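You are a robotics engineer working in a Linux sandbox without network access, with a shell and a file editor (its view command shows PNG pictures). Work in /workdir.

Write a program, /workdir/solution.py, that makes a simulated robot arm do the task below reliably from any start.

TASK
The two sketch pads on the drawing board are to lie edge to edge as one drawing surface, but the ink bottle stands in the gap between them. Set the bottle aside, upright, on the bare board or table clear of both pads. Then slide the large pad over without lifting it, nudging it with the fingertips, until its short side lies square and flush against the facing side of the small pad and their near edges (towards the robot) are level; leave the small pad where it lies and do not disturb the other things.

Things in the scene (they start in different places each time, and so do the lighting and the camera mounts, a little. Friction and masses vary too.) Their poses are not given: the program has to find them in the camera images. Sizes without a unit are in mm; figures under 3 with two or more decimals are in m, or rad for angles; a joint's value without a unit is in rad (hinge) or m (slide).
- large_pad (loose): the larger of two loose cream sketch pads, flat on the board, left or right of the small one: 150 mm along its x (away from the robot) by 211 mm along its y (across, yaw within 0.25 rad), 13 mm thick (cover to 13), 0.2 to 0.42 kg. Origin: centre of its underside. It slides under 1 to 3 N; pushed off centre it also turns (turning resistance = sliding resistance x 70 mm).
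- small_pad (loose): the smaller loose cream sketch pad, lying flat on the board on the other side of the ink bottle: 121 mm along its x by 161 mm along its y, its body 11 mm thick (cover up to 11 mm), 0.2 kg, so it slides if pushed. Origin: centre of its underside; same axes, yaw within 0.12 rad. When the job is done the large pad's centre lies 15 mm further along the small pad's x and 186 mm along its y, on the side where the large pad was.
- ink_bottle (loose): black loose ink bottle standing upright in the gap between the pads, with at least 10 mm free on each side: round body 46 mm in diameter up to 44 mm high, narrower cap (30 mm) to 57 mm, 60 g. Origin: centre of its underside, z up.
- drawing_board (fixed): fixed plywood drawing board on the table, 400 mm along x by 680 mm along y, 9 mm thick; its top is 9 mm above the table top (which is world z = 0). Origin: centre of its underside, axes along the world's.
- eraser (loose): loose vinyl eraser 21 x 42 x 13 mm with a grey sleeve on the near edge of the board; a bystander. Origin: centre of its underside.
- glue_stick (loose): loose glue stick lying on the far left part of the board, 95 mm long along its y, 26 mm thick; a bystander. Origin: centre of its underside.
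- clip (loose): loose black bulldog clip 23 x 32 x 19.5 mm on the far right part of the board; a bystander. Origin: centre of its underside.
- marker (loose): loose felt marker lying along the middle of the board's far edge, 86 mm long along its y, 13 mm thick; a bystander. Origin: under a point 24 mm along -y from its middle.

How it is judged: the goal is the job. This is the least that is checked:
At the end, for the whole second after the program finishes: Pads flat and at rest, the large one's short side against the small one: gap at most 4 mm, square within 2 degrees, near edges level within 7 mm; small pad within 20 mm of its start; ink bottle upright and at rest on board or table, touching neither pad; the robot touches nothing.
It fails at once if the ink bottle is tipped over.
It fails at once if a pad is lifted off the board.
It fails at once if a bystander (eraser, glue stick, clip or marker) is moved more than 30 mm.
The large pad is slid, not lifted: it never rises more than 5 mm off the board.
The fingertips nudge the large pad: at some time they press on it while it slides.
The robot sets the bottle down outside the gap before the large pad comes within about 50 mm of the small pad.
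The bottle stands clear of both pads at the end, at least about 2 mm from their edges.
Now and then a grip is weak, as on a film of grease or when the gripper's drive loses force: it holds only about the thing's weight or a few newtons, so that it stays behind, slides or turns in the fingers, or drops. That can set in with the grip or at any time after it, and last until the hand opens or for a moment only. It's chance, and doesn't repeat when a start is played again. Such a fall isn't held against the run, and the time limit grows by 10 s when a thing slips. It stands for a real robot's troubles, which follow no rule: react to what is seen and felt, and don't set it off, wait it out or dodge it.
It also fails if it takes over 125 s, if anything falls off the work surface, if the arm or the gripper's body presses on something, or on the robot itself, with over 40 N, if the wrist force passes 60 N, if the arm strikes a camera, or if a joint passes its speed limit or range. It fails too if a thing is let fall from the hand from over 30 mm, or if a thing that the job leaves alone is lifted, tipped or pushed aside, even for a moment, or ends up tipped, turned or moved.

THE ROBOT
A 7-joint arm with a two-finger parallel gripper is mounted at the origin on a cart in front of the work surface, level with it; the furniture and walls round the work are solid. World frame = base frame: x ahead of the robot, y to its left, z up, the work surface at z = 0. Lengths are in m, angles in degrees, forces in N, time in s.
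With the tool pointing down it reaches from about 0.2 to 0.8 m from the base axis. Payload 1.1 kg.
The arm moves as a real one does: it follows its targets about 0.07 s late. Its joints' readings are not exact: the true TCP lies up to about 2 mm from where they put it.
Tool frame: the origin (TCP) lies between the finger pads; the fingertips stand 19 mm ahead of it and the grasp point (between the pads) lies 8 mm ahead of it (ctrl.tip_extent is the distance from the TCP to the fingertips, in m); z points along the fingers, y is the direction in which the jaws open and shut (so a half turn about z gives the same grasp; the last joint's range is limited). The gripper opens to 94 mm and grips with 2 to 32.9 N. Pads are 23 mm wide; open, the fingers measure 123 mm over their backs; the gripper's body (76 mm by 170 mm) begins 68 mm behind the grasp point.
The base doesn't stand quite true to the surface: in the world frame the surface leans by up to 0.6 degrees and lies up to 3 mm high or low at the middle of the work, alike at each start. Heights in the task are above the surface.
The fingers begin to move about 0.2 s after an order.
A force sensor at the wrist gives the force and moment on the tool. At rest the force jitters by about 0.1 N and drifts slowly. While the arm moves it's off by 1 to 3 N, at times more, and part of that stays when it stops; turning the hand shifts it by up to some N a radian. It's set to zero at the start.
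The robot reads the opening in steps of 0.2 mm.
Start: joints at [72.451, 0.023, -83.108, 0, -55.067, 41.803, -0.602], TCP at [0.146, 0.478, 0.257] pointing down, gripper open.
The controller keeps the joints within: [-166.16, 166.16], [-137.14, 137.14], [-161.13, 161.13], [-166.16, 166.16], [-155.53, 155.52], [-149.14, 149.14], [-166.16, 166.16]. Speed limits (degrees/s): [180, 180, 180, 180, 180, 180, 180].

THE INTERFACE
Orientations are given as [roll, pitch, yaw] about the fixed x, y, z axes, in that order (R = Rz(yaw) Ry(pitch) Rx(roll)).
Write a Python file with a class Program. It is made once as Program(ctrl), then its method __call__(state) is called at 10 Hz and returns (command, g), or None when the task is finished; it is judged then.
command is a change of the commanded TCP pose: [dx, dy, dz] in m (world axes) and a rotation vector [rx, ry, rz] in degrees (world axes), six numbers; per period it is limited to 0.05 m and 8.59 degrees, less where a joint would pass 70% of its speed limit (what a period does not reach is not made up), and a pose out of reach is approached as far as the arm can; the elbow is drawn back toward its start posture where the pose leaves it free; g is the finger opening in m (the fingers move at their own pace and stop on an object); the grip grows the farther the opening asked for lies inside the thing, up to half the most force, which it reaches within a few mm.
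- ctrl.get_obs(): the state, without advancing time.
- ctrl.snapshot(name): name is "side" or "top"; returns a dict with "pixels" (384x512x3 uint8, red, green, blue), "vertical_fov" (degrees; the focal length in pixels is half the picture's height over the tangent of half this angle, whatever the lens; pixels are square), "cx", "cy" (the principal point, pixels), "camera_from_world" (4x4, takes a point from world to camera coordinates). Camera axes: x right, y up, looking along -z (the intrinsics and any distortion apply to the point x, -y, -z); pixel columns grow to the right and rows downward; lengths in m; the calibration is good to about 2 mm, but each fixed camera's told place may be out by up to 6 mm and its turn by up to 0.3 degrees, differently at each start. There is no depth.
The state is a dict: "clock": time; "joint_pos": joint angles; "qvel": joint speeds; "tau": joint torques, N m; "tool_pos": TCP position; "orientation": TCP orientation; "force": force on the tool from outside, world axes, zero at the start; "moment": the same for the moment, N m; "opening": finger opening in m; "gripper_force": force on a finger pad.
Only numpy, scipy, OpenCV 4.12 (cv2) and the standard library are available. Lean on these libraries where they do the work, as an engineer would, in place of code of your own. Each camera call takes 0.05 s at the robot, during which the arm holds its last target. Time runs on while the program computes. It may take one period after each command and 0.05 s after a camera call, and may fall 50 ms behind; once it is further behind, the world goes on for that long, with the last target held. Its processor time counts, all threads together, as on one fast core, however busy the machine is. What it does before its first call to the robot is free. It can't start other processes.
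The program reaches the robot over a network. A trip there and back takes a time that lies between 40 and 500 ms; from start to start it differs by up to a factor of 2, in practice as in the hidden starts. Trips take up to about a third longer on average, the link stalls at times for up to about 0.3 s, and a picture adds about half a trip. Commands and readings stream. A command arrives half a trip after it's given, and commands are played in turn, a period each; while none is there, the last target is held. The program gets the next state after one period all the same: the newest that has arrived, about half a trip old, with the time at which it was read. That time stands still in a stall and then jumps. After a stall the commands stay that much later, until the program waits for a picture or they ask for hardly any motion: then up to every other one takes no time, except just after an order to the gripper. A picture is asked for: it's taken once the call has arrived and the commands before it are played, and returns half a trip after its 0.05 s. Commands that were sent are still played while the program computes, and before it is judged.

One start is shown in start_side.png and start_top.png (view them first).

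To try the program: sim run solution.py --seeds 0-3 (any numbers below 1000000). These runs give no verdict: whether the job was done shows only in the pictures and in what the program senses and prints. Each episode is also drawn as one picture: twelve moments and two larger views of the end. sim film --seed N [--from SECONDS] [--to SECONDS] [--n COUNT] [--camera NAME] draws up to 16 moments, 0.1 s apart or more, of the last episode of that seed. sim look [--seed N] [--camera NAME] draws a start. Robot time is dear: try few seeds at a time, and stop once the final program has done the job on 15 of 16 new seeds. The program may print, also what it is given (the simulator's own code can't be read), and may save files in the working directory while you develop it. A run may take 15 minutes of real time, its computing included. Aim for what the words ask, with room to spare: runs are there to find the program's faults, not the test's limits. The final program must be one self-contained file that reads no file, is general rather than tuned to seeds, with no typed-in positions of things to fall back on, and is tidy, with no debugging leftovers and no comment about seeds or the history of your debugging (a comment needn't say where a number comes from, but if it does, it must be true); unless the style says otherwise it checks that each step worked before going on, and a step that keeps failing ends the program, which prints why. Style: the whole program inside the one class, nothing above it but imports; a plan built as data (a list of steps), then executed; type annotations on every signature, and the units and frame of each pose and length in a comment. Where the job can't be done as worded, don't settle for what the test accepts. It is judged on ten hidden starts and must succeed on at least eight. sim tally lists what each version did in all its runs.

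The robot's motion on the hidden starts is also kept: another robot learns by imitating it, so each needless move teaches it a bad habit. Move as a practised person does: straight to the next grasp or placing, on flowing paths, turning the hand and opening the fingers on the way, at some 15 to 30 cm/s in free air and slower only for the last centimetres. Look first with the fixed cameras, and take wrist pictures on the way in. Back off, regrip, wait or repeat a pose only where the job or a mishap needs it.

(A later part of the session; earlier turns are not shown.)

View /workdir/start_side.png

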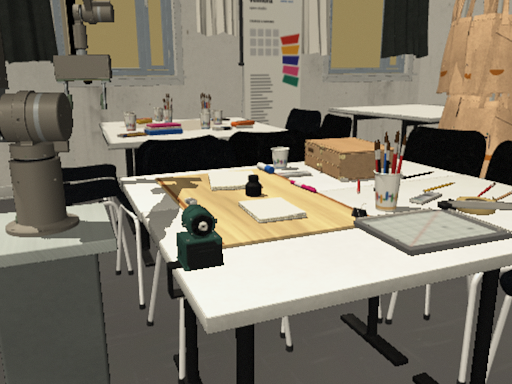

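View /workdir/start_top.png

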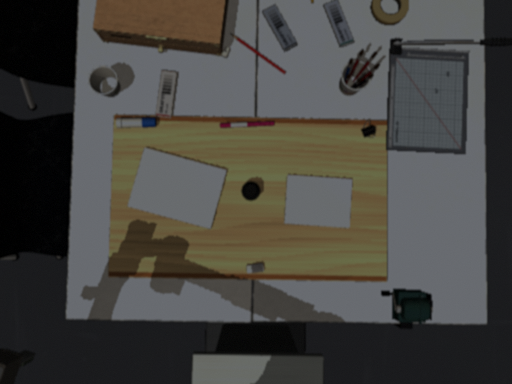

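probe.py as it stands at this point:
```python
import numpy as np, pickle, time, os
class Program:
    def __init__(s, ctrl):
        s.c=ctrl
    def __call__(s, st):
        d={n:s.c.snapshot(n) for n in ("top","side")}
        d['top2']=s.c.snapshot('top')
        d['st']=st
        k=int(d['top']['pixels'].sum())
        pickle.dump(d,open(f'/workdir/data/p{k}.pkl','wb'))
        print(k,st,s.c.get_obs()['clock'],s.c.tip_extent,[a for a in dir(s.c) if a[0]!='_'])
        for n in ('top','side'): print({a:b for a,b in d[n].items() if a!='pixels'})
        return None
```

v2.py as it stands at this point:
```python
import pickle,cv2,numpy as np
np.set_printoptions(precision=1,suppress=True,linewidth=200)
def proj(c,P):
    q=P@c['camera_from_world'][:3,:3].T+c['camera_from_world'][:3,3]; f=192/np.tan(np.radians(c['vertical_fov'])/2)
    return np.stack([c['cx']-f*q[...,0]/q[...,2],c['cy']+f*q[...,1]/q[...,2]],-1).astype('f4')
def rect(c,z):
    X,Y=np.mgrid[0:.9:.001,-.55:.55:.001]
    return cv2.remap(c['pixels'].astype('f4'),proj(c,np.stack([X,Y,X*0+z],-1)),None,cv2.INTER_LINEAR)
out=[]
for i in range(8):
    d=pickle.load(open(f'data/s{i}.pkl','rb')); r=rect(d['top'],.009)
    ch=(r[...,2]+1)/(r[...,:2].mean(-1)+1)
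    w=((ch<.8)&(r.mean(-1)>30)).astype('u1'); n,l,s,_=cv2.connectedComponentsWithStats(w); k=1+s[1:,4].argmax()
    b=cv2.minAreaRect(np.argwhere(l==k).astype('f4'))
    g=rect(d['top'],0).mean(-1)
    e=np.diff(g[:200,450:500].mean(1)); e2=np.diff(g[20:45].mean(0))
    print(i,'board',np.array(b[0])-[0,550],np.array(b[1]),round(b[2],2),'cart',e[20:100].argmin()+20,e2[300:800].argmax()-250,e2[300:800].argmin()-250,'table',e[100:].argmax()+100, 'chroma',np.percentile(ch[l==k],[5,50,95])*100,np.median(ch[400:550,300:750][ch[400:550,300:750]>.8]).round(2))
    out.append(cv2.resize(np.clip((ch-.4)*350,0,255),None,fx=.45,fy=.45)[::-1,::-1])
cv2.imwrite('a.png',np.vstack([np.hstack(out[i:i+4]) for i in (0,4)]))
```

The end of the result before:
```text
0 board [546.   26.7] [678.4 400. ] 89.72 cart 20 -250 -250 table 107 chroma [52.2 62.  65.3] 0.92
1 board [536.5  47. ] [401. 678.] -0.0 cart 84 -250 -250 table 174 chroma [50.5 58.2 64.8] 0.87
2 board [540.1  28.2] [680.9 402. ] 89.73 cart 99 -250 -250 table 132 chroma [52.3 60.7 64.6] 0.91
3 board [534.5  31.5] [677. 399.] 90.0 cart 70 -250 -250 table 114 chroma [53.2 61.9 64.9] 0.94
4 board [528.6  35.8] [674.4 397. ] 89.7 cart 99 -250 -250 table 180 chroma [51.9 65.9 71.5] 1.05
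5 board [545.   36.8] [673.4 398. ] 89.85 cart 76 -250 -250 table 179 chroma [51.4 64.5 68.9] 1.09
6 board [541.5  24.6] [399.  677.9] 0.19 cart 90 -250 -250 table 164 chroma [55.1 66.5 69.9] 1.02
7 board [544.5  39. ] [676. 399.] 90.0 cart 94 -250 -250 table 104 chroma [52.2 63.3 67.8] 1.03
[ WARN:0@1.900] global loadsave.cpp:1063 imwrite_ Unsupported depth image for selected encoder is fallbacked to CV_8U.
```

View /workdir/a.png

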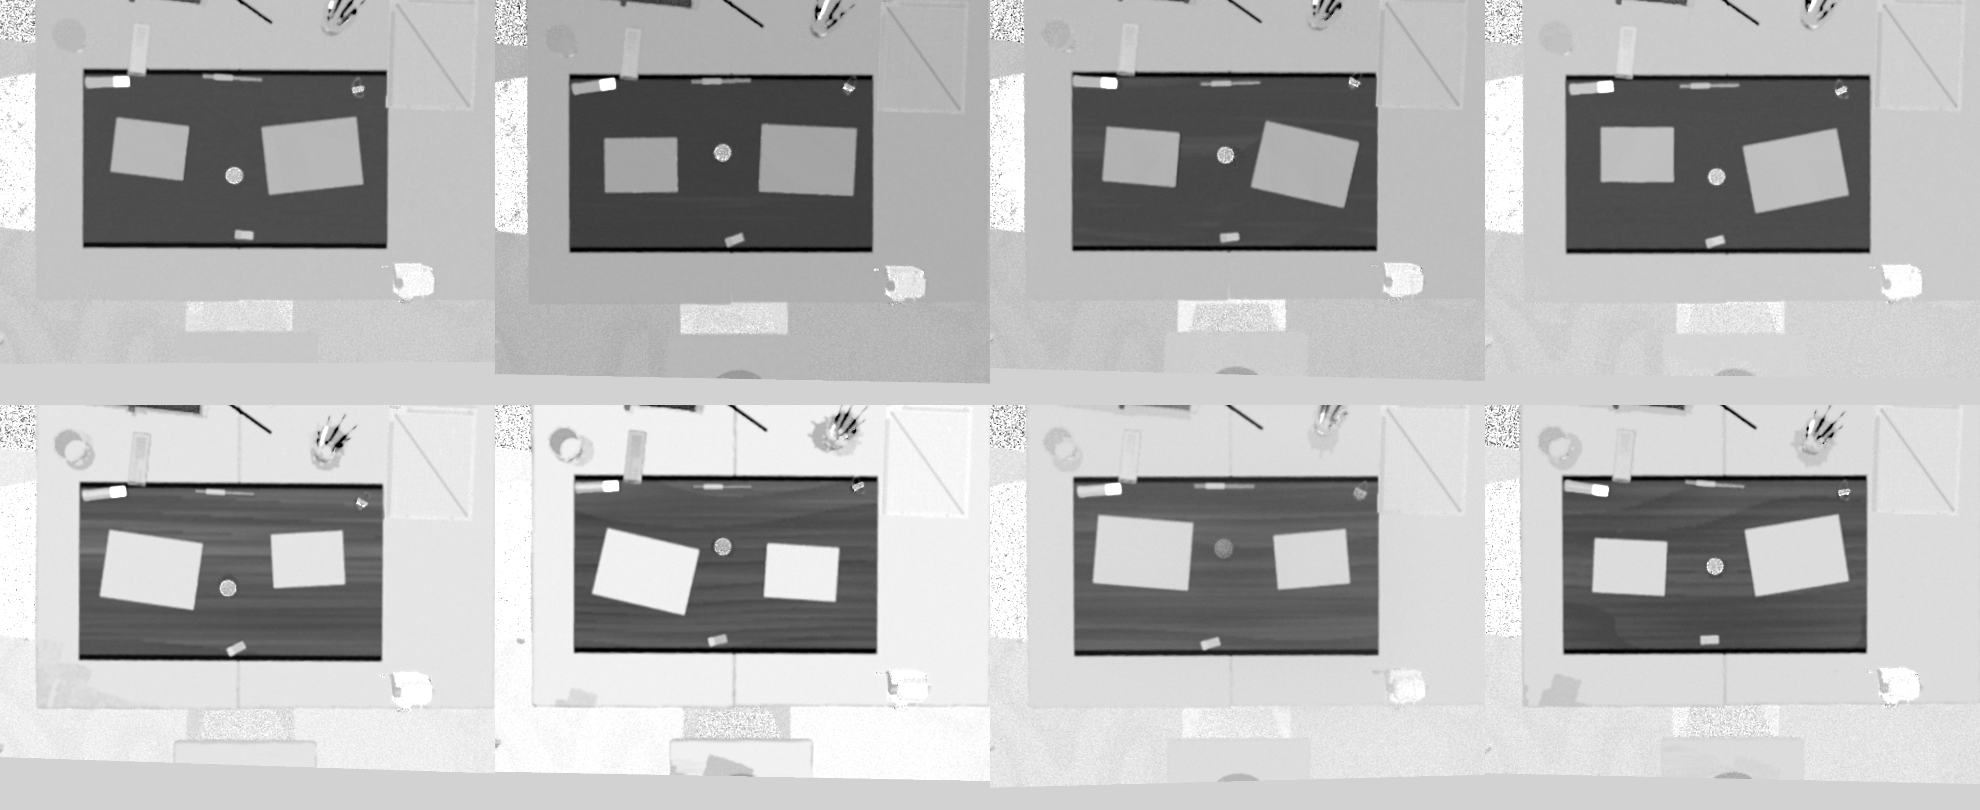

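```bash
cd /workdir; sed -n 1,8p v2.py > lib.py; cat > v3.py <<'E'
from lib import *
for i in range(8):
    d=pickle.load(open(f'data/s{i}.pkl','rb')); g=rect(d['top'],0.0).mean(-1)
    e=np.diff(g[200:260,300:450].mean(1)); e2=g[240:300,500:640].mean(0)
    g=rect(d['top'],.045).mean(-1)[450:650,500:700]; b=np.argwhere(g<g.min()+18).mean(0)+[450,-50]
    s=d['side']; u=proj(s,np.array([*b/1000,.035])); im=s['pixels'].mean(-1)[int(u[1])-2:int(u[1])+3,int(u[0])-20:int(u[0])+21]
    uu=np.argwhere(im<80)[:,1].mean()+int(u[0])-20
    print(i,'table x',e.argmax()+200,'seam y',e2.argmin()-50,b,'side resid mm',round((uu-u[0])*1.33/.46,1))
E
python3 v3.py
cat > probe.py <<'E'
import numpy as np, pickle
from scipy.spatial.transform import Rotation as R
np.set_printoptions(precision=2,suppress=True,linewidth=200)
class Program:
    def __init__(s, ctrl):
        s.c=ctrl; s.gen=None; s.g=.085
    def go(s,p,yaw,T):
        n=int(T*10); d=np.array(p)-s.p; r=R.from_euler('xyz',[180,0,yaw],degrees=True); w=(r*s.r.inv()).as_rotvec(degrees=True)
        for f in np.diff((1-np.cos(np.linspace(0,np.pi,n+1)))/2): yield np.r_[d*f,w*f]
        s.p=np.array(p,float); s.r=r
    def run(s):
        s.p=s.st['tool_pos'].copy(); s.r=R.from_euler('xyz',s.st['orientation'],degrees=True)
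        D=[]
        for x,y in [(.42,.33),(.42,.12),(.68,.06),(.42,-.08),(.42,-.26)]:
            yield from s.go([x,y,.11],-90,2)
            yield from s.go([x,y,.038],-90,1)
            for _ in range(4): yield np.zeros(6)
            f0=s.st['force'].copy(); print('at',s.p*1000,s.st['tool_pos']*1000,f0,s.st['joint_pos'],s.st['orientation'])
            L=[]
            while s.st['force'][2]-f0[2]<4 and s.p[2]>.015:
                s.p[2]-=.0005; yield np.r_[0,0,-.0005,0,0,0]; L.append((s.p[2]*1000,s.st['tool_pos'][2]*1000,s.st['force'][2]-f0[2]))
            for _ in range(4): 
                yield np.zeros(6); L.append((s.p[2]*1000,s.st['tool_pos'][2]*1000,s.st['force'][2]-f0[2]))
            print(np.array(L)[-13:].T)
            yield from s.go([x,y,.11],-90,.8)
        for y in (-.26,-.12,.18,.32):
            yield from s.go([.56,y,.11],-90,1.5)
            yield from s.go([.56,y,.05],-90,.6)
            D.append({n:s.c.snapshot(n) for n in ('top','side')})
            yield from s.go([.56,y,.11],-90,.6)
        pickle.dump(D,open('data/occ.pkl','wb'))
    def __call__(s, st):
        s.st=st; s.gen=s.gen or s.run(); c=next(s.gen,None)
        return None if c is None else (c,s.g)
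E
sim run probe.py --seeds 1
python3 -c "
from lib import *
D=pickle.load(open('data/occ.pkl','rb'))
cv2.imwrite('a.png',np.vstack([np.hstack([d[n]['pixels'][...,::-1] for d in D]) for n in ('top','side')]))"
```

View /workdir/a.png

```text
0 table x 235 seam y 19 [508.1  28.4] side resid mm -3.1
1 table x 229 seam y 24 [556.9  43.5] side resid mm 12.9
2 table x 236 seam y 19 [551.7  24.8] side resid mm -5.7
3 table x 232 seam y 11 [505.7  34.3] side resid mm 1.0
4 table x 226 seam y 20 [491.8  42.2] side resid mm 5.3
5 table x 231 seam y 18 [580.7  42.8] side resid mm -0.0
6 table x 232 seam y 14 [576.5  29.5] side resid mm 2.6
7 table x 235 seam y 16 [538.8  38. ] side resid mm -7.7
seed 1: ran (47.56 s)
  peaks (forces smoothed over 0.04 s; joint_speed as a share of its limit): {'wrist_N': 19.69, 'joint_speed': 0.23}
  printed:
    at [420. 330.  38.] [420.19 330.17  38.58] [ 0.58  0.54 -0.08] [ 37.54  14.55 -94.88   0.09 -43.71  26.81 -52.46] [179.99   0.09 -90.03]
    [[27.5  27.   26.5  26.   25.5  25.   24.5  24.   23.5  23.5  23.5  23.5  23.5 ]
     [30.16 29.72 29.16 28.71 28.15 27.67 27.16 27.12 27.12 27.06 27.07 27.02 27.02]
     [ 0.36  0.33  0.48  0.09  0.31  0.32  0.25  3.91  4.56 11.55 11.98 15.5  18.68]]
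    at [420. 120.  38.] [419.92 120.25  38.53] [ 0.49  0.36 -0.35] [  15.17   -0.58 -110.87    0.15  -48.09   21.64  -74.83] [179.95   0.13 -90.05]
    [[27.   26.5  26.   25.5  25.   24.5  24.   23.5  23.   23.   23.   23.   23.  ]
     [29.66 29.17 28.67 28.16 27.67 27.2  26.67 26.17 26.   25.96 25.95 25.92 25.91]
     [ 0.81  0.69  0.69  0.55  0.68  0.77  0.87  0.61  5.14  8.79 11.93 15.48 17.  ]]
    at [680.  60.  38.] [680.64  60.41  39.06] [ 0.15 -0.38  1.81] [  4.58  37.11 -66.42   0.11 -37.38  39.   -85.44] [-179.92    0.11  -90.  ]
    [[37.5  37.   36.5  36.   35.5  35.   35.   35.   35.   35.  ]
     [39.05 39.03 39.01 39.02 38.91 38.84 38.78 38.74 38.67 38.67]
     [ 0.17 -0.58 -0.67 -0.8   2.75  4.84  6.22  7.65  9.01  9.45]]
    at [420. -80.  38.] [419.89 -79.82  38.56] [ 0.21  0.68 -0.11] [ -11.56   -2.03 -112.21    0.11  -48.83   21.04 -101.57] [179.97   0.11 -90.02]
    [[37.5  37.   36.5  36.   35.5  35.   34.5  34.   33.5  33.5  33.5  33.5  33.5 ]
     [38.57 38.58 38.6  38.63 38.48 37.9  37.69 37.26 36.88 36.71 36.64 36.56 36.52]
     [ 0.16  0.22  0.19  0.01 -0.24  0.2   0.4   1.14  5.34  7.96  9.99 12.65 13.94]]
    at [ 420. -260.   38.] [ 419.93 -259.68   38.56] [ 0.63  0.62 -0.28] [ -32.42    8.43 -101.72    0.11  -45.2    24.74 -122.42] [179.98   0.13 -90.04]
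    [[37.   36.5  36.   35.5  35.   34.5  34.   33.5  33.   33.   33.   33.   33.  ]
     [38.58 38.58 38.59 38.58 38.58 38.08 36.8  36.16 36.11 36.02 35.94 35.88 35.85]
     [ 0.25  0.18  0.21  0.45  0.37  0.45  0.56  2.92  5.7   7.11  9.62 11.63 12.63]]
seed 1 drawn, picture: /workdir/pics/film_9_1.png
1 run
```

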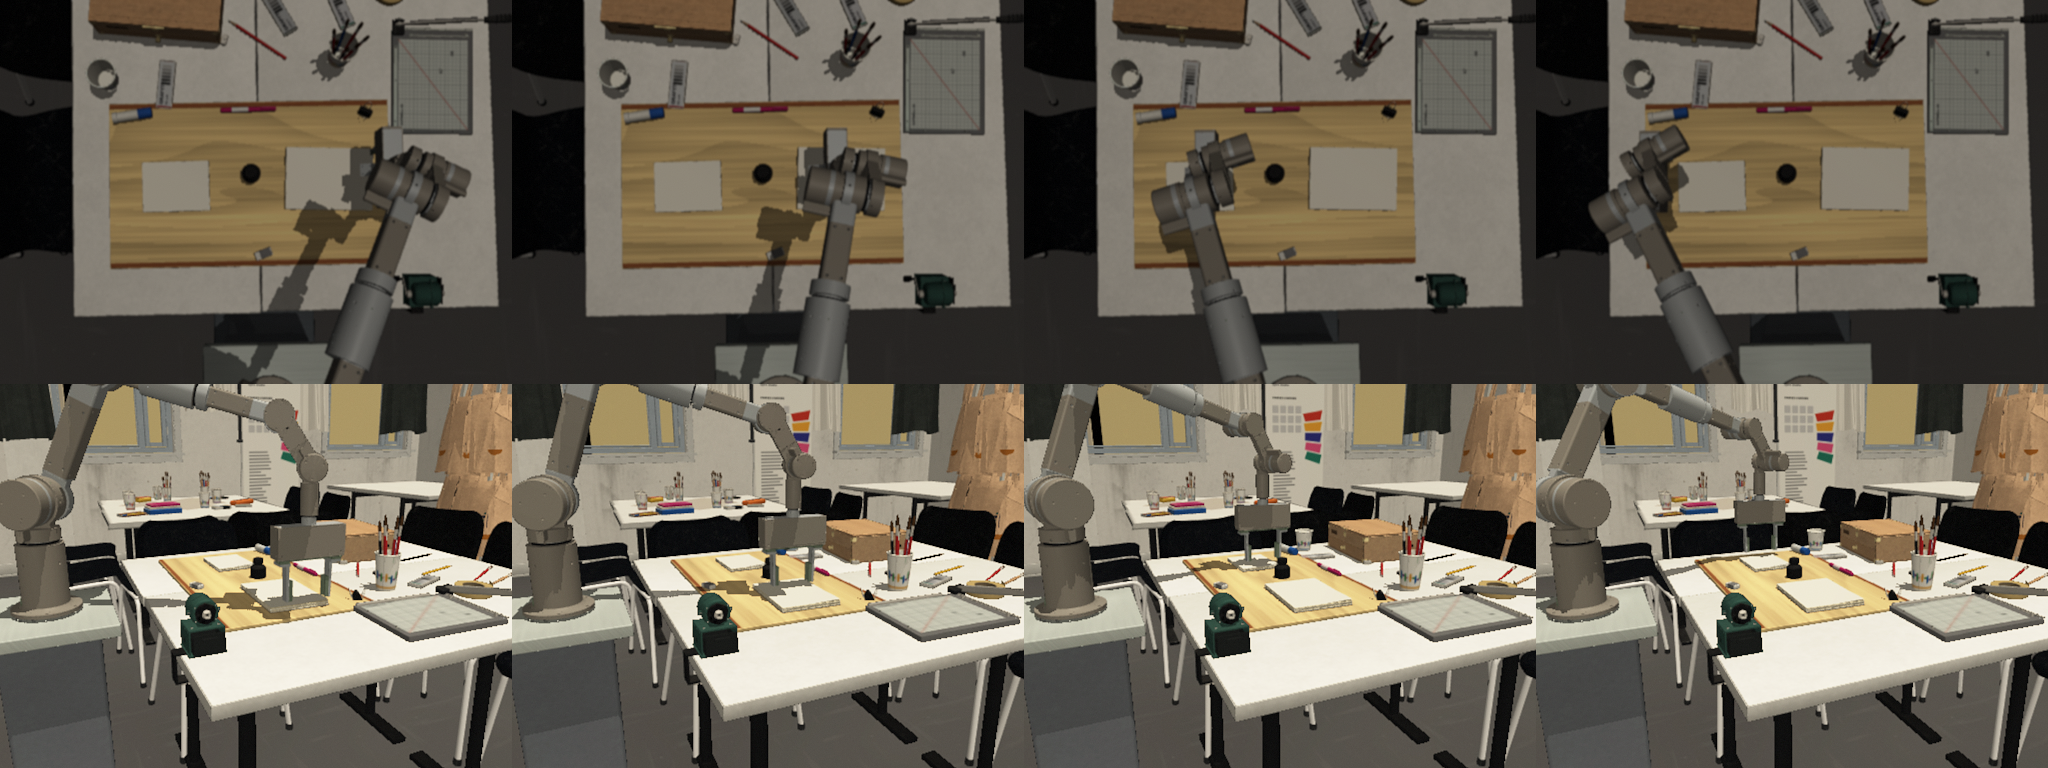

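```bash
cd /workdir; sed -i 's/s.g=.085/s.g=0./; s/\[(.42,.33).*\]:/[(.41,.30),(.67,.17),(.67,-.07),(.40,-.24)]:/; s/\[x,y,.038\]/[x,y,.033]/; s/for y in (-.26,-.12,.18,.32)/for y in ()/; /occ.pkl/d' probe.py; sim run probe.py --seeds 3-4
```

```text
seed 3: ran (28.45 s)
  peaks (forces smoothed over 0.04 s; joint_speed as a share of its limit): {'wrist_N': 18.66, 'joint_speed': 0.24}
  printed:
    at [410. 300.  33.] [410.25 300.15  33.59] [ 0.17 -0.36 -0.18] [ 35.54  11.   -99.55   0.09 -44.47  24.93 -54.46] [179.99   0.09 -90.03]
    [[27.5  27.   26.5  26.   25.5  25.   24.5  24.   23.5  23.5  23.5  23.5  23.5 ]
     [30.02 29.61 29.03 28.54 28.04 27.52 27.03 26.55 26.49 26.47 26.45 26.42 26.42]
     [-0.    0.19  0.18  0.09 -0.15  0.03 -0.15 -0.04  4.13  8.39 10.81 13.36 14.27]]
    at [670. 170.  33.] [670.15 170.02  33.53] [ 0.07 -0.09  0.05] [ 13.73  38.85 -64.68   0.15 -36.95  39.5  -76.26] [179.98   0.14 -90.05]
    [[27.5  27.   26.5  26.   25.5  25.   24.5  24.   23.5  23.5  23.5  23.5  23.5 ]
     [30.53 30.14 29.4  28.41 27.94 27.5  27.42 27.43 27.38 27.37 27.38 27.37 27.33]
     [-0.6  -0.41 -0.62 -0.65 -0.68 -0.41  1.59  2.29  8.45  8.51  8.96  9.87 13.97]]
    at [670. -70.  33.] [670.   -70.14  33.53] [-0.17 -0.15  0.14] [ -6.46  36.08 -68.41   0.08 -38.    37.53 -96.45] [179.98   0.08 -90.03]
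    [[26.   25.5  25.   24.5  24.   23.5  23.   22.5  22.   22.   22.   22.   22.  ]
     [28.46 28.04 27.56 27.03 26.53 25.99 25.98 25.99 25.94 25.95 25.94 25.9  25.9 ]
     [-0.24 -0.31 -0.51 -0.25 -0.3   1.03  2.52  2.93  8.8   8.83  9.34 14.58 14.54]]
    at [ 400. -240.   33.] [ 399.82 -239.9    33.54] [ 0.5  -0.02 -0.35] [ -31.67    4.7  -106.25    0.08  -46.64   22.49 -121.67] [179.97   0.11 -90.04]
    [[24.   23.5  23.   22.5  22.   21.5  21.   20.5  20.   20.   20.   20.   20.  ]
     [26.53 25.99 25.58 25.04 24.62 24.03 23.54 23.24 23.22 23.19 23.18 23.16 23.17]
     [-0.05 -0.07 -0.01 -0.06 -0.14  0.24  0.2   3.93  6.64 10.37 13.82 16.65 17.21]]
seed 4: ran (28.47 s)
  peaks (forces smoothed over 0.04 s; joint_speed as a share of its limit): {'wrist_N': 17.89, 'joint_speed': 0.24}
  printed:
    at [410. 300.  33.] [410.19 300.22  33.56] [0.31 0.04 0.14] [ 35.55  11.   -99.56   0.09 -44.47  24.93 -54.48] [179.99   0.09 -90.01]
    [[27.   26.5  26.   25.5  25.   24.5  24.   23.5  23.   23.   23.   23.   23.  ]
     [30.41 29.55 28.65 28.18 27.8  27.44 26.92 26.5  26.48 26.47 26.45 26.41 26.41]
     [-0.19 -0.31 -0.37  0.22  0.02 -0.06 -0.33  2.2   4.9   9.   11.52 14.7  17.05]]
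    at [670. 170.  33.] [670.17 170.01  33.5 ] [ 0.59 -0.25 -0.09] [ 13.73  38.85 -64.69   0.15 -36.95  39.5  -76.26] [179.98   0.14 -90.05]
    [[27.5  27.   26.5  26.   25.5  25.   24.5  24.   23.5  23.5  23.5  23.5  23.5 ]
     [30.42 30.07 29.19 28.37 27.83 27.45 27.44 27.41 27.39 27.36 27.37 27.36 27.36]
     [ 0.23  0.05  0.19  0.07  0.22  2.35  2.45  3.47  9.6   9.58 10.11 10.86 11.19]]
    at [670. -70.  33.] [670.02 -70.18  33.54] [ 0.07 -0.27 -0.13] [ -6.46  36.08 -68.41   0.07 -38.01  37.52 -96.45] [179.98   0.07 -90.03]
    [[26.   25.5  25.   24.5  24.   23.5  23.   22.5  22.   22.   22.   22.   22.  ]
     [28.42 27.94 27.44 26.98 26.4  26.   26.03 25.99 25.95 25.95 25.95 25.9  25.91]
     [ 0.54  0.2   0.24  0.32  0.03  1.51  2.7   3.67  9.35  9.47  9.95 14.92 15.  ]]
    at [ 400. -240.   33.] [ 399.8  -240.     33.53] [0.17 0.19 0.37] [ -31.67    4.7  -106.25    0.07  -46.63   22.49 -121.67] [179.97   0.09 -90.03]
    [[24.5  24.   23.5  23.   22.5  22.   21.5  21.   20.5  20.5  20.5  20.5  20.5 ]
     [26.91 26.41 25.92 25.41 24.92 24.46 23.96 23.46 23.24 23.21 23.19 23.18 23.17]
     [-0.57 -0.31 -0.47 -0.26 -0.67 -0.37 -0.49 -0.47  4.02  7.75 10.53 13.99 14.15]]
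seed 3 drawn, picture: /workdir/pics/film_11_3.png
seed 4 drawn, picture: /workdir/pics/film_11_4.png
2 run
```

```bash
cd /workdir; cat > solution.py <<'E'
from typing import Any, Iterator, Optional

import cv2
import numpy as np
from scipy import ndimage, optimize, signal
from scipy.spatial.transform import Rotation


class Program:
    """Sets the ink bottle aside, then pushes the large pad up to the small one.

    The pad is pushed with both fingertips spread along its edge, on a curve
    gentle enough that it stays seated on both and so follows the hand.

    Lengths are in m, angles in rad and forces in N, in the world frame unless
    a comment says otherwise. A pad pose is [x, y, yaw] of its centre. A hand
    pose is [x, y, h, yaw]: the TCP's x and y, the fingertips' height above the
    board, and the direction of the jaws from world x; the tool points down.
    """

    class Fault(Exception):
        """A step did not work; the text says why."""

    # Pads: size along their own x, y, z (m).
    LARGE = np.array([0.150, 0.211, 0.013])
    SMALL = np.array([0.121, 0.161, 0.011])
    BOTTLE_RADIUS = 0.023  # m
    BOTTLE_SHOULDER = 0.040  # m above the board: the outline seen from above
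    # World z of the board's top = BOARD_PLANE . [x, y, 1] (m). The base leans
    # alike at each start; this was measured by touching the board.
    BOARD_PLANE = np.array([0.0065, 0.0060, 0.0031])

    # Fingertip heights above the board (m).
    PUSH_H = 0.004
    GRASP_H = 0.009
    CARRY_H = 0.031
    TRAVEL_H = 0.095
    # Finger openings (m).
    SPREAD = 0.084
    RELEASE = 0.068
    SQUEEZE = 0.034
    # Speeds of the hand (m/s; TURN_RATE in rad/s).
    FAST = 0.28
    MEDIUM = 0.16
    PUSH = 0.08
    SLOW = 0.035
    TURN_RATE = 1.1
    PERIOD = 0.1  # s

    FINGER_HALF_WIDTH = 0.0115  # m along tool x
    STANDOFF = 0.017  # m from the fingers to the pad's edge as they come down
    LOOK_GAP = 0.035  # m between the pads at the look that aims the last stretch
    TURN_ARM = 0.070  # m: the large pad's turning over its sliding resistance
    CELL = 0.002  # m: cell size of the overhead map
    # World x, y (m) of each map cell; the map spans the table within reach.
    GRID = np.stack(np.mgrid[0.25:0.80:CELL, -0.45:0.45:CELL], axis=-1)

    def __init__(self, ctrl: Any) -> None:
        cv2.setNumThreads(1)
        self.ctrl = ctrl
        self.state: dict = {}
        self.hand = np.zeros(4)  # commanded hand pose
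        self.tcp = np.zeros(3)  # commanded TCP position (m, world)
        self.attitude = Rotation.identity()  # commanded tool orientation (world)
        self.opening = self.SPREAD  # commanded finger opening (m)
        # Direction of the push the fingers are set for (large pad's frame).
        self.pushing: Optional[tuple] = None

        self.shot: dict = {}  # newest picture from the top camera
        self.wood_limit = 0.0  # blue share below which a colour is wood
        self.board = self.wood = np.zeros(self.GRID.shape[:2], bool)  # map masks
        self.large = self.small = self.small_start = np.zeros(3)  # pad poses
        self.bottle: Optional[np.ndarray] = None  # x, y (m, world); None if unseen
        self.side = 0.0  # +1 if the large pad is left of the small one, else -1

        plan = [
            dict(name="find the things", do=self._survey, check=self._check_found, tries=3),
            dict(name="set the bottle aside", do=self._move_bottle, check=self._check_aside, tries=4),
            dict(name="slide the large pad near", do=self._slide_near, check=self._check_near, tries=3),
            dict(name="close the seam", do=self._close_seam, check=self._check_flush, tries=4),
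            dict(name="withdraw", do=self._withdraw, check=self._check_done, tries=1),
        ]
        self.commands = self._execute(plan)

    def __call__(self, state: dict) -> Optional[tuple]:
        self.state = state
        command = next(self.commands, None)
        return None if command is None else (command, self.opening)

    def _execute(self, plan: list) -> Iterator[np.ndarray]:
        """Run each step until its check passes; stop at one that keeps failing."""
        for step in plan:
            for _ in range(step["tries"]):
                try:
                    yield from step["do"]()
                    step["check"]()
                    break
                except self.Fault as fault:
                    print(f"{step['name']}: {fault}")
            else:
                print(f"Stopped: could not {step['name']}.")
                return

    # ------------------------------------------------------------------ steps

    def _survey(self) -> Iterator[np.ndarray]:
        """Take over the arm's pose and find everything before moving."""
        self.tcp = np.array(self.state["tool_pos"])
        self.attitude = Rotation.from_euler("xyz", self.state["orientation"], degrees=True)
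        height = self.tcp[2] - self.ctrl.tip_extent - self._board_z(self.tcp[:2])
        self.hand = np.r_[self.tcp[:2], height, np.radians(self.state["orientation"][2] + 90)]
        self._look(find_board=True)
        self.small_start = self.small
        self.side = float(np.sign(self.large[1] - self.small[1]))
        yield from ()

    def _move_bottle(self) -> Iterator[np.ndarray]:
        """Carry the bottle to a free spot, then go behind the large pad and look."""
        if self.bottle is not None:
            spot = self._free_spot()
            yield from self._hop(self.bottle, self.GRASP_H, self.small[2])
            yield from self._set_fingers(self.SQUEEZE)
            if self._holding():
                yield from self._carry(spot)
            else:
                print(f"No firm grip on the bottle (opening {self.state['opening'] * 1e3:.0f} mm).")
            yield from self._set_fingers(self.RELEASE)
        yield from self._get_behind((0.0, -self.side))
        self._look()

    def _carry(self, spot: np.ndarray) -> Iterator[np.ndarray]:
        """Take the held bottle round the small pad's corner to spot (m, world)."""
        start, yaw = self.hand[:2], self.hand[3]
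        # The mouth of the gap, off the small pad's near corner (m, its frame).
        corner = self.SMALL[:2] / 2 + self.BOTTLE_RADIUS + [0.0, 0.012]
        mouth = self._to_world(self.small, corner * [-1, self.side])
        path = [(np.r_[start, self.CARRY_H, yaw], self.MEDIUM),
                (np.r_[mouth, self.CARRY_H, yaw], self.MEDIUM),
                (np.r_[spot, self.CARRY_H, yaw], self.MEDIUM),
                (np.r_[spot, self.GRASP_H + 0.006, yaw], self.PUSH),
                (np.r_[spot, self.GRASP_H, yaw], self.SLOW)]
        unloaded = self.state["force"][2]
        for command in self._move(path):
            yield command
            if not self._holding():
                print("The bottle slipped out of the fingers.")
                return
            if self.state["force"][2] - unloaded > 8.0:  # it already stands on the board
                return

    def _slide_near(self) -> Iterator[np.ndarray]:
        yield from self._slide(self.LOOK_GAP, self.PUSH)

    def _close_seam(self) -> Iterator[np.ndarray]:
        yield from self._slide(0.0, self.SLOW)

    def _slide(self, gap: float, speed: float) -> Iterator[np.ndarray]:
        """Push the large pad at speed (m/s) until it is gap (m) from its goal, and look."""
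        across = (0.0, -self.side)
        if self._push_curve(across)[1] > 0.004:
            # Too far out of level to steer in: nudge the long side first.
            shift = self._to_local(self.large, self._goal()[:2])[0]
            level = np.r_[self._to_world(self.large, np.array([shift, 0.0])), self.large[2]]
            along = (float(np.sign(shift)), 0.0)
            yield from self._get_behind(along)
            yield from self._push(along, level[None], self.SLOW)
            self.large = level
            yield from self._get_behind(across)
            self._look()
        yield from self._get_behind(across)
        curve = self._push_curve(across)[0]
        ahead = np.abs(self._to_local(curve[-1], curve[:, :2])[:, 1]) >= gap
        yield from self._push(across, curve[ahead], speed)
        self._look()

    def _withdraw(self) -> Iterator[np.ndarray]:
        yield from self._move(self._way_up())
        self.pushing = None
        self._look()

    # ----------------------------------------------------------------- checks

    def _check_found(self) -> None:
        if self.bottle is None:
            raise self.Fault("no upright bottle is in sight")

    def _check_aside(self) -> None:
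        self._check_found()
        room = self._clearance(self._pad_area())[self._cell(self.bottle)]
        if room < self.BOTTLE_RADIUS + 0.012 or self._past_seam(self.bottle) < -0.010:
            raise self.Fault("the bottle is not out of the way")

    def _check_near(self) -> None:
        gap = self._seam()[0]
        if gap > self.LOOK_GAP + 0.025:
            raise self.Fault(f"the pads are still {gap * 1e3:.0f} mm apart")

    def _check_flush(self, slack: float = 1.0) -> None:
        if np.any(np.abs(self._seam()) > slack * np.array([0.002, 0.004, np.radians(1.0)])):
            raise self.Fault(self._seam_text())

    def _check_done(self) -> None:
        self._check_flush(slack=1.5)
        self._check_aside()
        moved = np.linalg.norm(self.small[:2] - self.small_start[:2])
        print(f"Finished: {self._seam_text()}; small pad moved {moved * 1e3:.1f} mm.")

    def _holding(self) -> bool:
        """Whether the fingers are stopped on the bottle's body."""
        return abs(self.state["opening"] - 2 * self.BOTTLE_RADIUS) < 0.004

    def _seam(self) -> np.ndarray:
        """Gap (m), step between the near edges (m) and angle (rad), small pad's frame."""
        step, gap = self._to_local(self._goal(), self.large[:2])
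        return np.array([gap * self.side, step, self.large[2] - self.small[2]])

    def _seam_text(self) -> str:
        gap, step, angle = self._seam()
        return f"gap {gap * 1e3:.1f} mm, off level {step * 1e3:.1f} mm, off square {np.degrees(angle):.1f} deg"

    # --------------------------------------------------------------- planning

    def _goal(self) -> np.ndarray:
        """Pose of the large pad when flush with the small one, near edges level."""
        offset = np.array([self.LARGE[0] - self.SMALL[0], self.side * (self.LARGE[1] + self.SMALL[1])]) / 2
        return np.r_[self._to_world(self.small, offset), self.small[2]]

    def _past_seam(self, points: np.ndarray) -> np.ndarray:
        """How far (m) points (m, world) lie out of the gap, on the small pad's side."""
        return self.SMALL[1] / 2 - self.side * self._to_local(self.small, points)[..., 1]

    def _pad_area(self) -> np.ndarray:
        """Map mask of the small pad and of all the ground that the large one crosses."""
        area = np.zeros(self.board.shape, np.uint8)
        signs = np.array([[1, 1], [1, -1], [-1, -1], [-1, 1]])
        for size, poses in ((self.SMALL, [self.small]), (self.LARGE, [self.large, self._goal()])):
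            rows, columns = self._cell(np.vstack([self._to_world(p, signs * size[:2] / 2) for p in poses]))
            cv2.fillConvexPoly(area, cv2.convexHull(np.c_[columns, rows].astype(np.int32)), 1)
        return area > 0

    def _free_spot(self) -> np.ndarray:
        """Nearest x, y (m, world) in front of the small pad with room for bottle and fingers."""
        itself = np.linalg.norm(self.GRID - self.bottle, axis=-1)
        bare = self.board & (self.wood | (itself < self.BOTTLE_RADIUS + 0.010))
        room = self._clearance(~bare | self._pad_area())
        allowed = ((room > self.BOTTLE_RADIUS + 0.020) & (self._past_seam(self.GRID) > 0.030)
                   & (self._to_local(self.small, self.GRID)[..., 0] < 0))
        if not allowed.any():
            raise self.Fault("there is no free spot for the bottle")
        # The open fingers may overhang the board's edge, but no loose thing.
        finger_room = self._clearance((self.board & ~bare) | self._pad_area())
        cost = itself + 10 * np.maximum(0.072 - finger_room, 0)
        return self.GRID[allowed][np.argmin(cost[allowed])]

    def _push_curve(self, direction: tuple) -> tuple:
        """Pad poses that steer the large pad to its goal, and by how much (m) they miss.

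        Along each piece the pad drifts sideways by a share of its advance, and
        the push acts at a lever from the middle of its edge; together they set
        how it turns. The drift is held within the fingers' friction and the
        lever between the fingers, and both are spent early in the push.
        """
        pieces, most_drift, most_lever = 60, 0.35, 0.038  # count, ratio, m
        goal = self._goal()
        ahead = np.array(direction)  # unit vectors in the goal's frame
        left = np.array([-ahead[1], ahead[0]])
        start, yaw = self._to_local(goal, self.large[:2]), self.large[2] - goal[2]
        length = max(-start @ ahead, 1e-4)
        to_go = np.linspace(length, 0, pieces + 1)[1:]
        # Yaw and sideways offset along the curve are linear in [drifts, levers].
        integral = np.tri(pieces) * length / pieces
        depth = np.abs(ahead) @ self.LARGE[:2] / 2
        turn = -np.hstack([integral * depth * most_drift, integral * most_lever]) / self.TURN_ARM ** 2
        veer = integral @ turn + np.hstack([integral * most_drift, 0 * integral])
        unsteered = start @ left + yaw * (length - to_go)
        effort = np.tile(np.interp(to_go, [self.LOOK_GAP, 2 * self.LOOK_GAP], [2e-4, 0.5e-4]), 2)
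        use = optimize.lsq_linear(np.vstack([veer[-1], turn[-1], np.diag(effort)]) * 1e4,
                                  np.r_[-unsteered[-1], -yaw, 0 * effort] * 1e4, (-1, 1), method="bvls").x
        offset = unsteered + veer @ use
        points = self._to_world(goal, np.outer(offset, left) - np.outer(to_go, ahead))
        return np.c_[points, self.large[2] + turn @ use], abs(offset[-1])

    # ----------------------------------------------------------------- motion

    def _seat(self, direction: tuple) -> np.ndarray:
        """TCP x, y (m, large pad's frame) with the fingers on the edge, to push along direction."""
        return -np.array(direction) * (self.LARGE[:2] / 2 + self.FINGER_HALF_WIDTH)

    def _get_behind(self, direction: tuple) -> Iterator[np.ndarray]:
        """Lower the spread fingers behind the large pad, unless they are there already."""
        off = self._to_local(self.large, self.hand[:2]) - self._seat(direction)
        if self.pushing != direction or abs(off @ direction[::-1]) > 0.022:
            point = self._to_world(self.large, self._seat(direction) - self.STANDOFF * np.array(direction))
            yield from self._hop(point, self.PUSH_H, self._jaw_yaw(direction, self.large))
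            self.pushing = direction
            self.seated = False

    def _jaw_yaw(self, direction: tuple, pad: np.ndarray) -> float:
        """Hand yaw (rad, world) that puts both fingers on the edge being pushed."""
        return pad[2] - abs(direction[0]) * np.pi / 2

    def _push(self, direction: tuple, curve: np.ndarray, speed: float) -> Iterator[np.ndarray]:
        """Lead the large pad through the poses of curve at speed (m/s)."""
        seat = self._to_local(self.large, self.hand[:2]) if self.seated else self._seat(direction)
        path = [(np.r_[self._to_world(pad, seat), self.PUSH_H, self._jaw_yaw(direction, pad)], speed)
                for pad in [self.large, *curve]]
        yield from self._guarded(path)
        self.seated = True

    def _way_up(self) -> list:
        """Path from the hand's pose to travel height, easing off the pad if it is at one."""
        point, yaw = self.hand[:2], self.hand[3]
        if self.hand[2] >= self.TRAVEL_H:
            return []
        if self.pushing is None:
            return [(np.r_[point, self.TRAVEL_H, yaw], self.FAST)]
        point = self._to_world(np.r_[point, self.large[2]], -0.010 * np.array(self.pushing))
        return [(np.r_[point, self.hand[2] + 0.003, yaw], self.PUSH), (np.r_[point, self.TRAVEL_H, yaw], self.FAST)]

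    def _hop(self, point: np.ndarray, height: float, yaw: float) -> Iterator[np.ndarray]:
        """Go over the things and down to the hand pose [point, height, yaw], spreading the fingers."""
        self.opening = self.SPREAD
        path = self._way_up() + [(np.r_[point, self.TRAVEL_H, yaw], self.FAST),
                                 (np.r_[point, height + 0.015, yaw], self.MEDIUM),
                                 (np.r_[point, height, yaw], self.PUSH)]
        self.pushing = None
        yield from self._guarded(path)

    def _guarded(self, path: list) -> Iterator[np.ndarray]:
        """Follow path, but rise and fail if the hand runs into something."""
        free = np.array(self.state["force"])
        for command in self._move(path):
            yield command
            force = np.linalg.norm(self.state["force"] - free)
            if force > 15.0:
                yield from self._withdraw()
                raise self.Fault(f"the hand met {force:.0f} N of resistance")

    def _move(self, path: list) -> Iterator[np.ndarray]:
        """Flow through (hand pose, speed in m/s) pairs, with rounded corners and soft ends."""
        poses = np.array([self.hand] + [pose for pose, _ in path])
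        legs = np.diff(poses, axis=0)
        spans = np.maximum(np.linalg.norm(legs[:, :3], axis=1) / [speed for _, speed in path],
                           np.abs(legs[:, 3]) / self.TURN_RATE)
        times = np.r_[0, np.cumsum(spans)]
        ticks = np.linspace(0, times[-1], int(times[-1] / self.PERIOD) + 2)
        strides = np.diff([np.interp(ticks, times, column) for column in poses.T]).T
        for stride in signal.convolve(strides, [[0.2], [0.3], [0.3], [0.2]]):
            self.hand = self.hand + stride
            tcp = np.r_[self.hand[:2], self._board_z(self.hand[:2]) + self.hand[2] + self.ctrl.tip_extent]
            attitude = Rotation.from_euler("xyz", [np.pi, 0, self.hand[3] - np.pi / 2])
            command = np.r_[tcp - self.tcp, (attitude * self.attitude.inv()).as_rotvec(degrees=True)]
            self.tcp, self.attitude = tcp, attitude
            yield command

    def _set_fingers(self, opening: float) -> Iterator[np.ndarray]:
        """Order an opening (m) and hold still until the fingers have let go or come to rest."""
        first = last = self.state["opening"]
        last_clock = self.state["clock"]
        self.opening = opening
        for _ in range(30):
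            yield np.zeros(6)
            now, clock = self.state["opening"], self.state["clock"]
            stopped = clock > last_clock and now < first - 0.005 and abs(now - last) < 0.0005
            if stopped or (opening > first and now > 2 * self.BOTTLE_RADIUS + 0.004):
                return
            last, last_clock = now, clock

    # ----------------------------------------------------------------- vision

    def _look(self, find_board: bool = False) -> None:
        """Locate both pads and the bottle in a new picture from the top camera."""
        self.shot = self.ctrl.snapshot("top")
        colours = self._colours(self.GRID, self.SMALL[2])
        blue = self._blue_share(colours)
        if find_board:
            self._find_board(blue, colours.mean(axis=-1))
        self.wood = self.board & (blue < self.wood_limit)
        self.large = self._fit_pad(self._match_pad(self.LARGE), self.LARGE)
        self.small = self._fit_pad(self._match_pad(self.SMALL) if find_board else self.small, self.SMALL)
        self.bottle = self._find_bottle()

    def _colours(self, points: np.ndarray, height: float) -> np.ndarray:
        """Colours seen at a 2-D array of points (m, world), height (m) above the board."""
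        pixels, transform = self.shot["pixels"], np.asarray(self.shot["camera_from_world"])
        seen = cv2.transform(np.dstack([points, self._board_z(points) + height]), transform[:3])
        focal = len(pixels) / 2 / np.tan(np.radians(self.shot["vertical_fov"]) / 2)
        where = [self.shot["cx"], self.shot["cy"]] + seen[..., :2] / seen[..., 2:] * [-focal, focal]
        return cv2.remap(pixels.astype(np.float32), where.astype(np.float32), None, cv2.INTER_LINEAR)

    @staticmethod
    def _blue_share(colours: np.ndarray) -> np.ndarray:
        """Blue over the mean of red and green: low on wood, in light or shade."""
        return (2 * colours[..., 2] + 2) / (colours[..., 0] + colours[..., 1] + 2)

    def _find_board(self, blue: np.ndarray, brightness: np.ndarray) -> None:
        """Learn what wood looks like in this light, and the board's outline."""
        lit = brightness > 0.5 * np.median(brightness)
        levels = np.clip(blue[lit] * 200, 0, 255).astype(np.uint8)
        self.wood_limit = cv2.threshold(levels, 0, 1, cv2.THRESH_OTSU)[0] / 200
        outlines = cv2.findContours((blue < self.wood_limit).astype(np.uint8),
                                    cv2.RETR_EXTERNAL, cv2.CHAIN_APPROX_SIMPLE)[0]
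        if not outlines:
            raise self.Fault("the board is not in sight")
        hull = cv2.convexHull(max(outlines, key=cv2.contourArea))
        self.board = cv2.fillConvexPoly(np.zeros(blue.shape, np.uint8), hull, 1) > 0

    def _match_pad(self, size: np.ndarray) -> np.ndarray:
        """Rough pose of a pad of size (m): the rectangle with wood around it and none in it."""
        wood = self.wood[::2, ::2].astype(np.float32)
        patch = np.stack(np.mgrid[-35:36, -35:36], axis=-1) * 2 * self.CELL
        found = []
        for yaw in np.linspace(-0.44, 0.44, 23):
            outside = np.max(np.abs(self._to_local(np.r_[0, 0, yaw], patch)) - size[:2] / 2, axis=-1)
            template = np.select([outside < 0, outside < 0.008], [-1.0, 1.0])
            score = cv2.filter2D(wood, -1, template, borderType=cv2.BORDER_CONSTANT) * self.board[::2, ::2]
            found.append([score.max(), *self.GRID[::2, ::2][np.unravel_index(score.argmax(), score.shape)], yaw])
        return np.array(max(found)[1:])

    def _fit_pad(self, pose: np.ndarray, size: np.ndarray) -> np.ndarray:
        """Refine the pose of a pad of size (m) on those of its edges that show against wood."""
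        rim, normals = [], []  # points of the outline (m) and outward normals, pad's frame
        for normal in np.array([[1, 0], [-1, 0], [0, 1], [0, -1]]):
            half = np.abs(normal[::-1]) @ size[:2] / 2 - 0.005
            for along in np.arange(-half, half, self.CELL):
                rim.append(normal * size[:2] / 2 + along * normal[::-1])
                normals.append(normal)
        rim, normals = np.array(rim), np.array(normals)
        # How far each edge point moves outward with the pad's own x, y and yaw.
        effect = np.c_[normals, rim[:, 0] * normals[:, 1] - rim[:, 1] * normals[:, 0]]
        reach, spacing = np.linspace(-0.008, 0.008, 65, retstep=True)  # m across the edge
        for _ in range(3):
            colours = self._colours(self._to_world(pose, rim[:, None] + reach[:, None] * normals[:, None]), size[2])
            wood, blue = self._blue_share(colours) < self.wood_limit, colours[..., 2]
            paper, ground = blue[:, :10].mean(axis=1), blue.min(axis=1)
            clear = ~wood[:, :10].any(axis=1) & wood[:, -10:].all(axis=1) & (ground < 0.85 * paper)
            if np.abs(normals[clear]).sum(axis=0).min() < 4:
                raise self.Fault("a pad's edges are not in sight")
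            edge = reach[np.argmax(blue < (paper + ground)[:, None] / 2, axis=1)] - spacing / 2
            shift = optimize.least_squares(lambda change: (effect @ change - edge)[clear] * 1e3, np.zeros(3),
                                           loss="soft_l1", f_scale=0.4, x_scale=[1e-3, 1e-3, 1e-2]).x
            pose = np.r_[self._to_world(pose, shift[:2]), pose[2] + shift[2]]
        return pose

    def _find_bottle(self) -> Optional[np.ndarray]:
        """Centre x, y (m, world) of the black disc of the bottle's size, if there is one."""
        red = self._colours(self.GRID, self.BOTTLE_SHOULDER)[..., 0]
        wood_level = np.median(red[self.wood])
        found = []
        for darkness in (0.55, 0.45, 0.35, 0.25, 0.18):  # the darker cuts shed a shadow
            dark = (self.board & (red < darkness * wood_level)).astype(np.uint8)
            for outline in cv2.findContours(dark, cv2.RETR_EXTERNAL, cv2.CHAIN_APPROX_NONE)[0]:
                radius, moments = cv2.minEnclosingCircle(outline)[1], cv2.moments(outline)
                roundness = moments["m00"] / (np.pi * radius ** 2 + 1)
                if abs(radius * self.CELL - self.BOTTLE_RADIUS) < 0.005 and roundness > 0.75:
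                    found.append([roundness, moments["m01"] / moments["m00"], moments["m10"] / moments["m00"]])
        return self.GRID[0, 0] + np.array(max(found)[1:]) * self.CELL if found else None

    # --------------------------------------------------------------- geometry

    def _board_z(self, points: np.ndarray) -> np.ndarray:
        """World z (m) of the board's top at points (m, world)."""
        return points @ self.BOARD_PLANE[:2] + self.BOARD_PLANE[2]

    def _cell(self, points: np.ndarray) -> tuple:
        """Map rows and columns of points (m, world)."""
        return tuple(np.rint((points - self.GRID[0, 0]) / self.CELL).astype(int).T)

    def _clearance(self, mask: np.ndarray) -> np.ndarray:
        """Distance (m) from each map cell to the nearest cell of mask."""
        return ndimage.distance_transform_edt(~mask, sampling=self.CELL)

    @staticmethod
    def _to_world(pose: np.ndarray, points: np.ndarray) -> np.ndarray:
        """Take points (m) from the frame of a pad pose to the world."""
        cos, sin = np.cos(pose[2]), np.sin(pose[2])
        return points @ np.array([[cos, sin], [-sin, cos]]) + pose[:2]

    @staticmethod
    def _to_local(pose: np.ndarray, points: np.ndarray) -> np.ndarray:
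        """Take points (m) from the world to the frame of a pad pose."""
        cos, sin = np.cos(pose[2]), np.sin(pose[2])
        return (points - pose[:2]) @ np.array([[cos, -sin], [sin, cos]])
E
cat > tail.py <<'E'

import pickle,time
np.set_printoptions(precision=1,suppress=True,linewidth=220)
_P=Program
class Program(_P):
    def __init__(s,c):
        s.log=[];s.shots=[];s.key=None; super().__init__(c)
    def _look(s,*a,**k):
        t=time.process_time()
        try: super()._look(*a,**k)
        finally:
            s.shots.append(s.shot)
            if s.key is None: s.key=int(s.shot['pixels'].sum()); print('key',s.key)
        u=[1e3,1e3,57.3]
        print(f"t{s.state['clock']:.1f} cpu{time.process_time()-t:.2f} L",s.large*u,'S',s.small*u,'B',None if s.bottle is None else s.bottle*1e3,'seam',s._seam()*u,'hand',np.r_[s._to_local(s.large,s.hand[:2]),s.hand[3]-s.large[2]]*u)
    def _carry(s,spot):
        print('spot',spot*1e3); n=len(s.log)
        yield from super()._carry(spot)
        L=s.log[n:]; print('grip',np.array([f(l[0][k]*m for l in L) for k,m in(('opening',1e3),('gripper_force',1)) for f in (min,max)]))
    def __call__(s,st):
        r=super().__call__(st); s.log.append((st,r,s.tcp.copy()))
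        if r is None: pickle.dump((s.log,s.shots),open(f'/workdir/data/r{s.key}.pkl','wb'))
        return r
E
cat > off.py <<'E'
import pickle,numpy as np
from dev import *
class C:
    tip_extent=.019
    def snapshot(s,n): return d[n]
for i in range(8):
    d=pickle.load(open(f'data/s{i}.pkl','rb')); p=Program(C()); p.state=d['st']; list(p._survey())
    c,m=p._push_curve((0,-p.side)); print('  ',p._seam_text(),p._free_spot()*1e3,round(m*1e3,2),c[::8,2]*57.3)
E
cat solution.py tail.py > dev.py; python3 off.py
```

```text
key 46796883
t0.0 cpu0.31 L [ 553.  -144.1    6.4] S [567.9 216.   -7. ] B [508.2  28.2] seam [-0.  14.4 13.4] hand [-335.4  663.6  -23.4]
   gap 173.2 mm, off level 14.4 mm, off square 13.4 deg [428. 184.] 0.0 [ 5.9  2.  -1.3 -3.9 -6.  -6.9 -7.  -7. ]
key 45336838
t0.0 cpu0.35 L [ 544.  -145.    -2.7] S [532.2 223.6   0.9] B [556.6  43.6] seam [-0.  -8.4 -3.5] hand [-426.9  603.7  -14.3]
   gap 182.7 mm, off level -8.4 mm, off square -3.5 deg [398. 242.] 0.0 [-2.7 -2.9 -2.6 -1.9 -0.7  0.4  0.7  0.8]
key 45261484
t0.0 cpu0.43 L [ 533.6 -149.   -12.7] S [550.5 213.1  -4.9] B [551.5  24.6] seam [-0.  -0.7 -7.9] hand [-516.6  526.1   -4.2]
   gap 176.3 mm, off level -0.7 mm, off square -7.9 deg [414. 176.] 0.0 [-12.1  -7.6  -4.6  -3.2  -3.3  -4.1  -4.4  -4.7]
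key 46511937
t0.0 cpu0.40 L [ 519.6 -140.9   10.9] S [555.2 209.9  -0.1] B [505.7  34.2] seam [ -0.  -49.7  11. ] hand [-249.9  678.5  -27.9]
   gap 164.8 mm, off level -49.7 mm, off square 11.0 deg [422. 160.] 0.01 [  8.5 -10.4 -22.5 -25.7 -19.8 -10.2  -6.1  -1.9]
key 47999399
t0.0 cpu0.41 L [532.5 211.6  -8.2] S [ 556.  -134.7    3. ] B [491.7  42.1] seam [  0.  -19.6 -11.3] hand [-421.   208.2   -8.7]
   gap 161.1 mm, off level -19.6 mm, off square -11.3 deg [420. -92.] 0.0 [-6.4  6.  13.1 14.5 10.   6.3  5.   3.7]
key 44904688
t0.0 cpu0.45 L [528.4 212.7 -13.2] S [ 527.2 -131.4   -3.8] B [580.6  42.8] seam [  0.  -36.1  -9.4] hand [-433.1  171.    -3.8]
   gap 157.4 mm, off level -36.1 mm, off square -9.4 deg [ 390. -196.] 0.0 [-11.    3.8  13.4  15.4   8.1   2.2  -0.1  -2.7]
key 40897502
t0.0 cpu0.44 L [570.5 207.5  -4.7] S [ 556.4 -165.     5. ] B [576.3  29.4] seam [ 0.  32.2 -9.7] hand [-445.6  234.6  -12.2]
   gap 183.9 mm, off level 32.2 mm, off square -9.7 deg [ 420. -128.] 0.0 [-5.2 -8.2 -8.6 -6.5 -1.9  2.9  4.   4.7]
key 41142942
t0.0 cpu0.50 L [ 564.8 -143.1    9.5] S [539.2 226.9  -2.8] B [538.7  38.2] seam [-0.  29.1 12.3] hand [-311.5  681.4  -26.4]
   gap 182.3 mm, off level 29.1 mm, off square 12.3 deg [410. 184.] 0.0 [ 9.7 10.3  9.4  6.8  2.6 -1.2 -2.  -2.6]
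```

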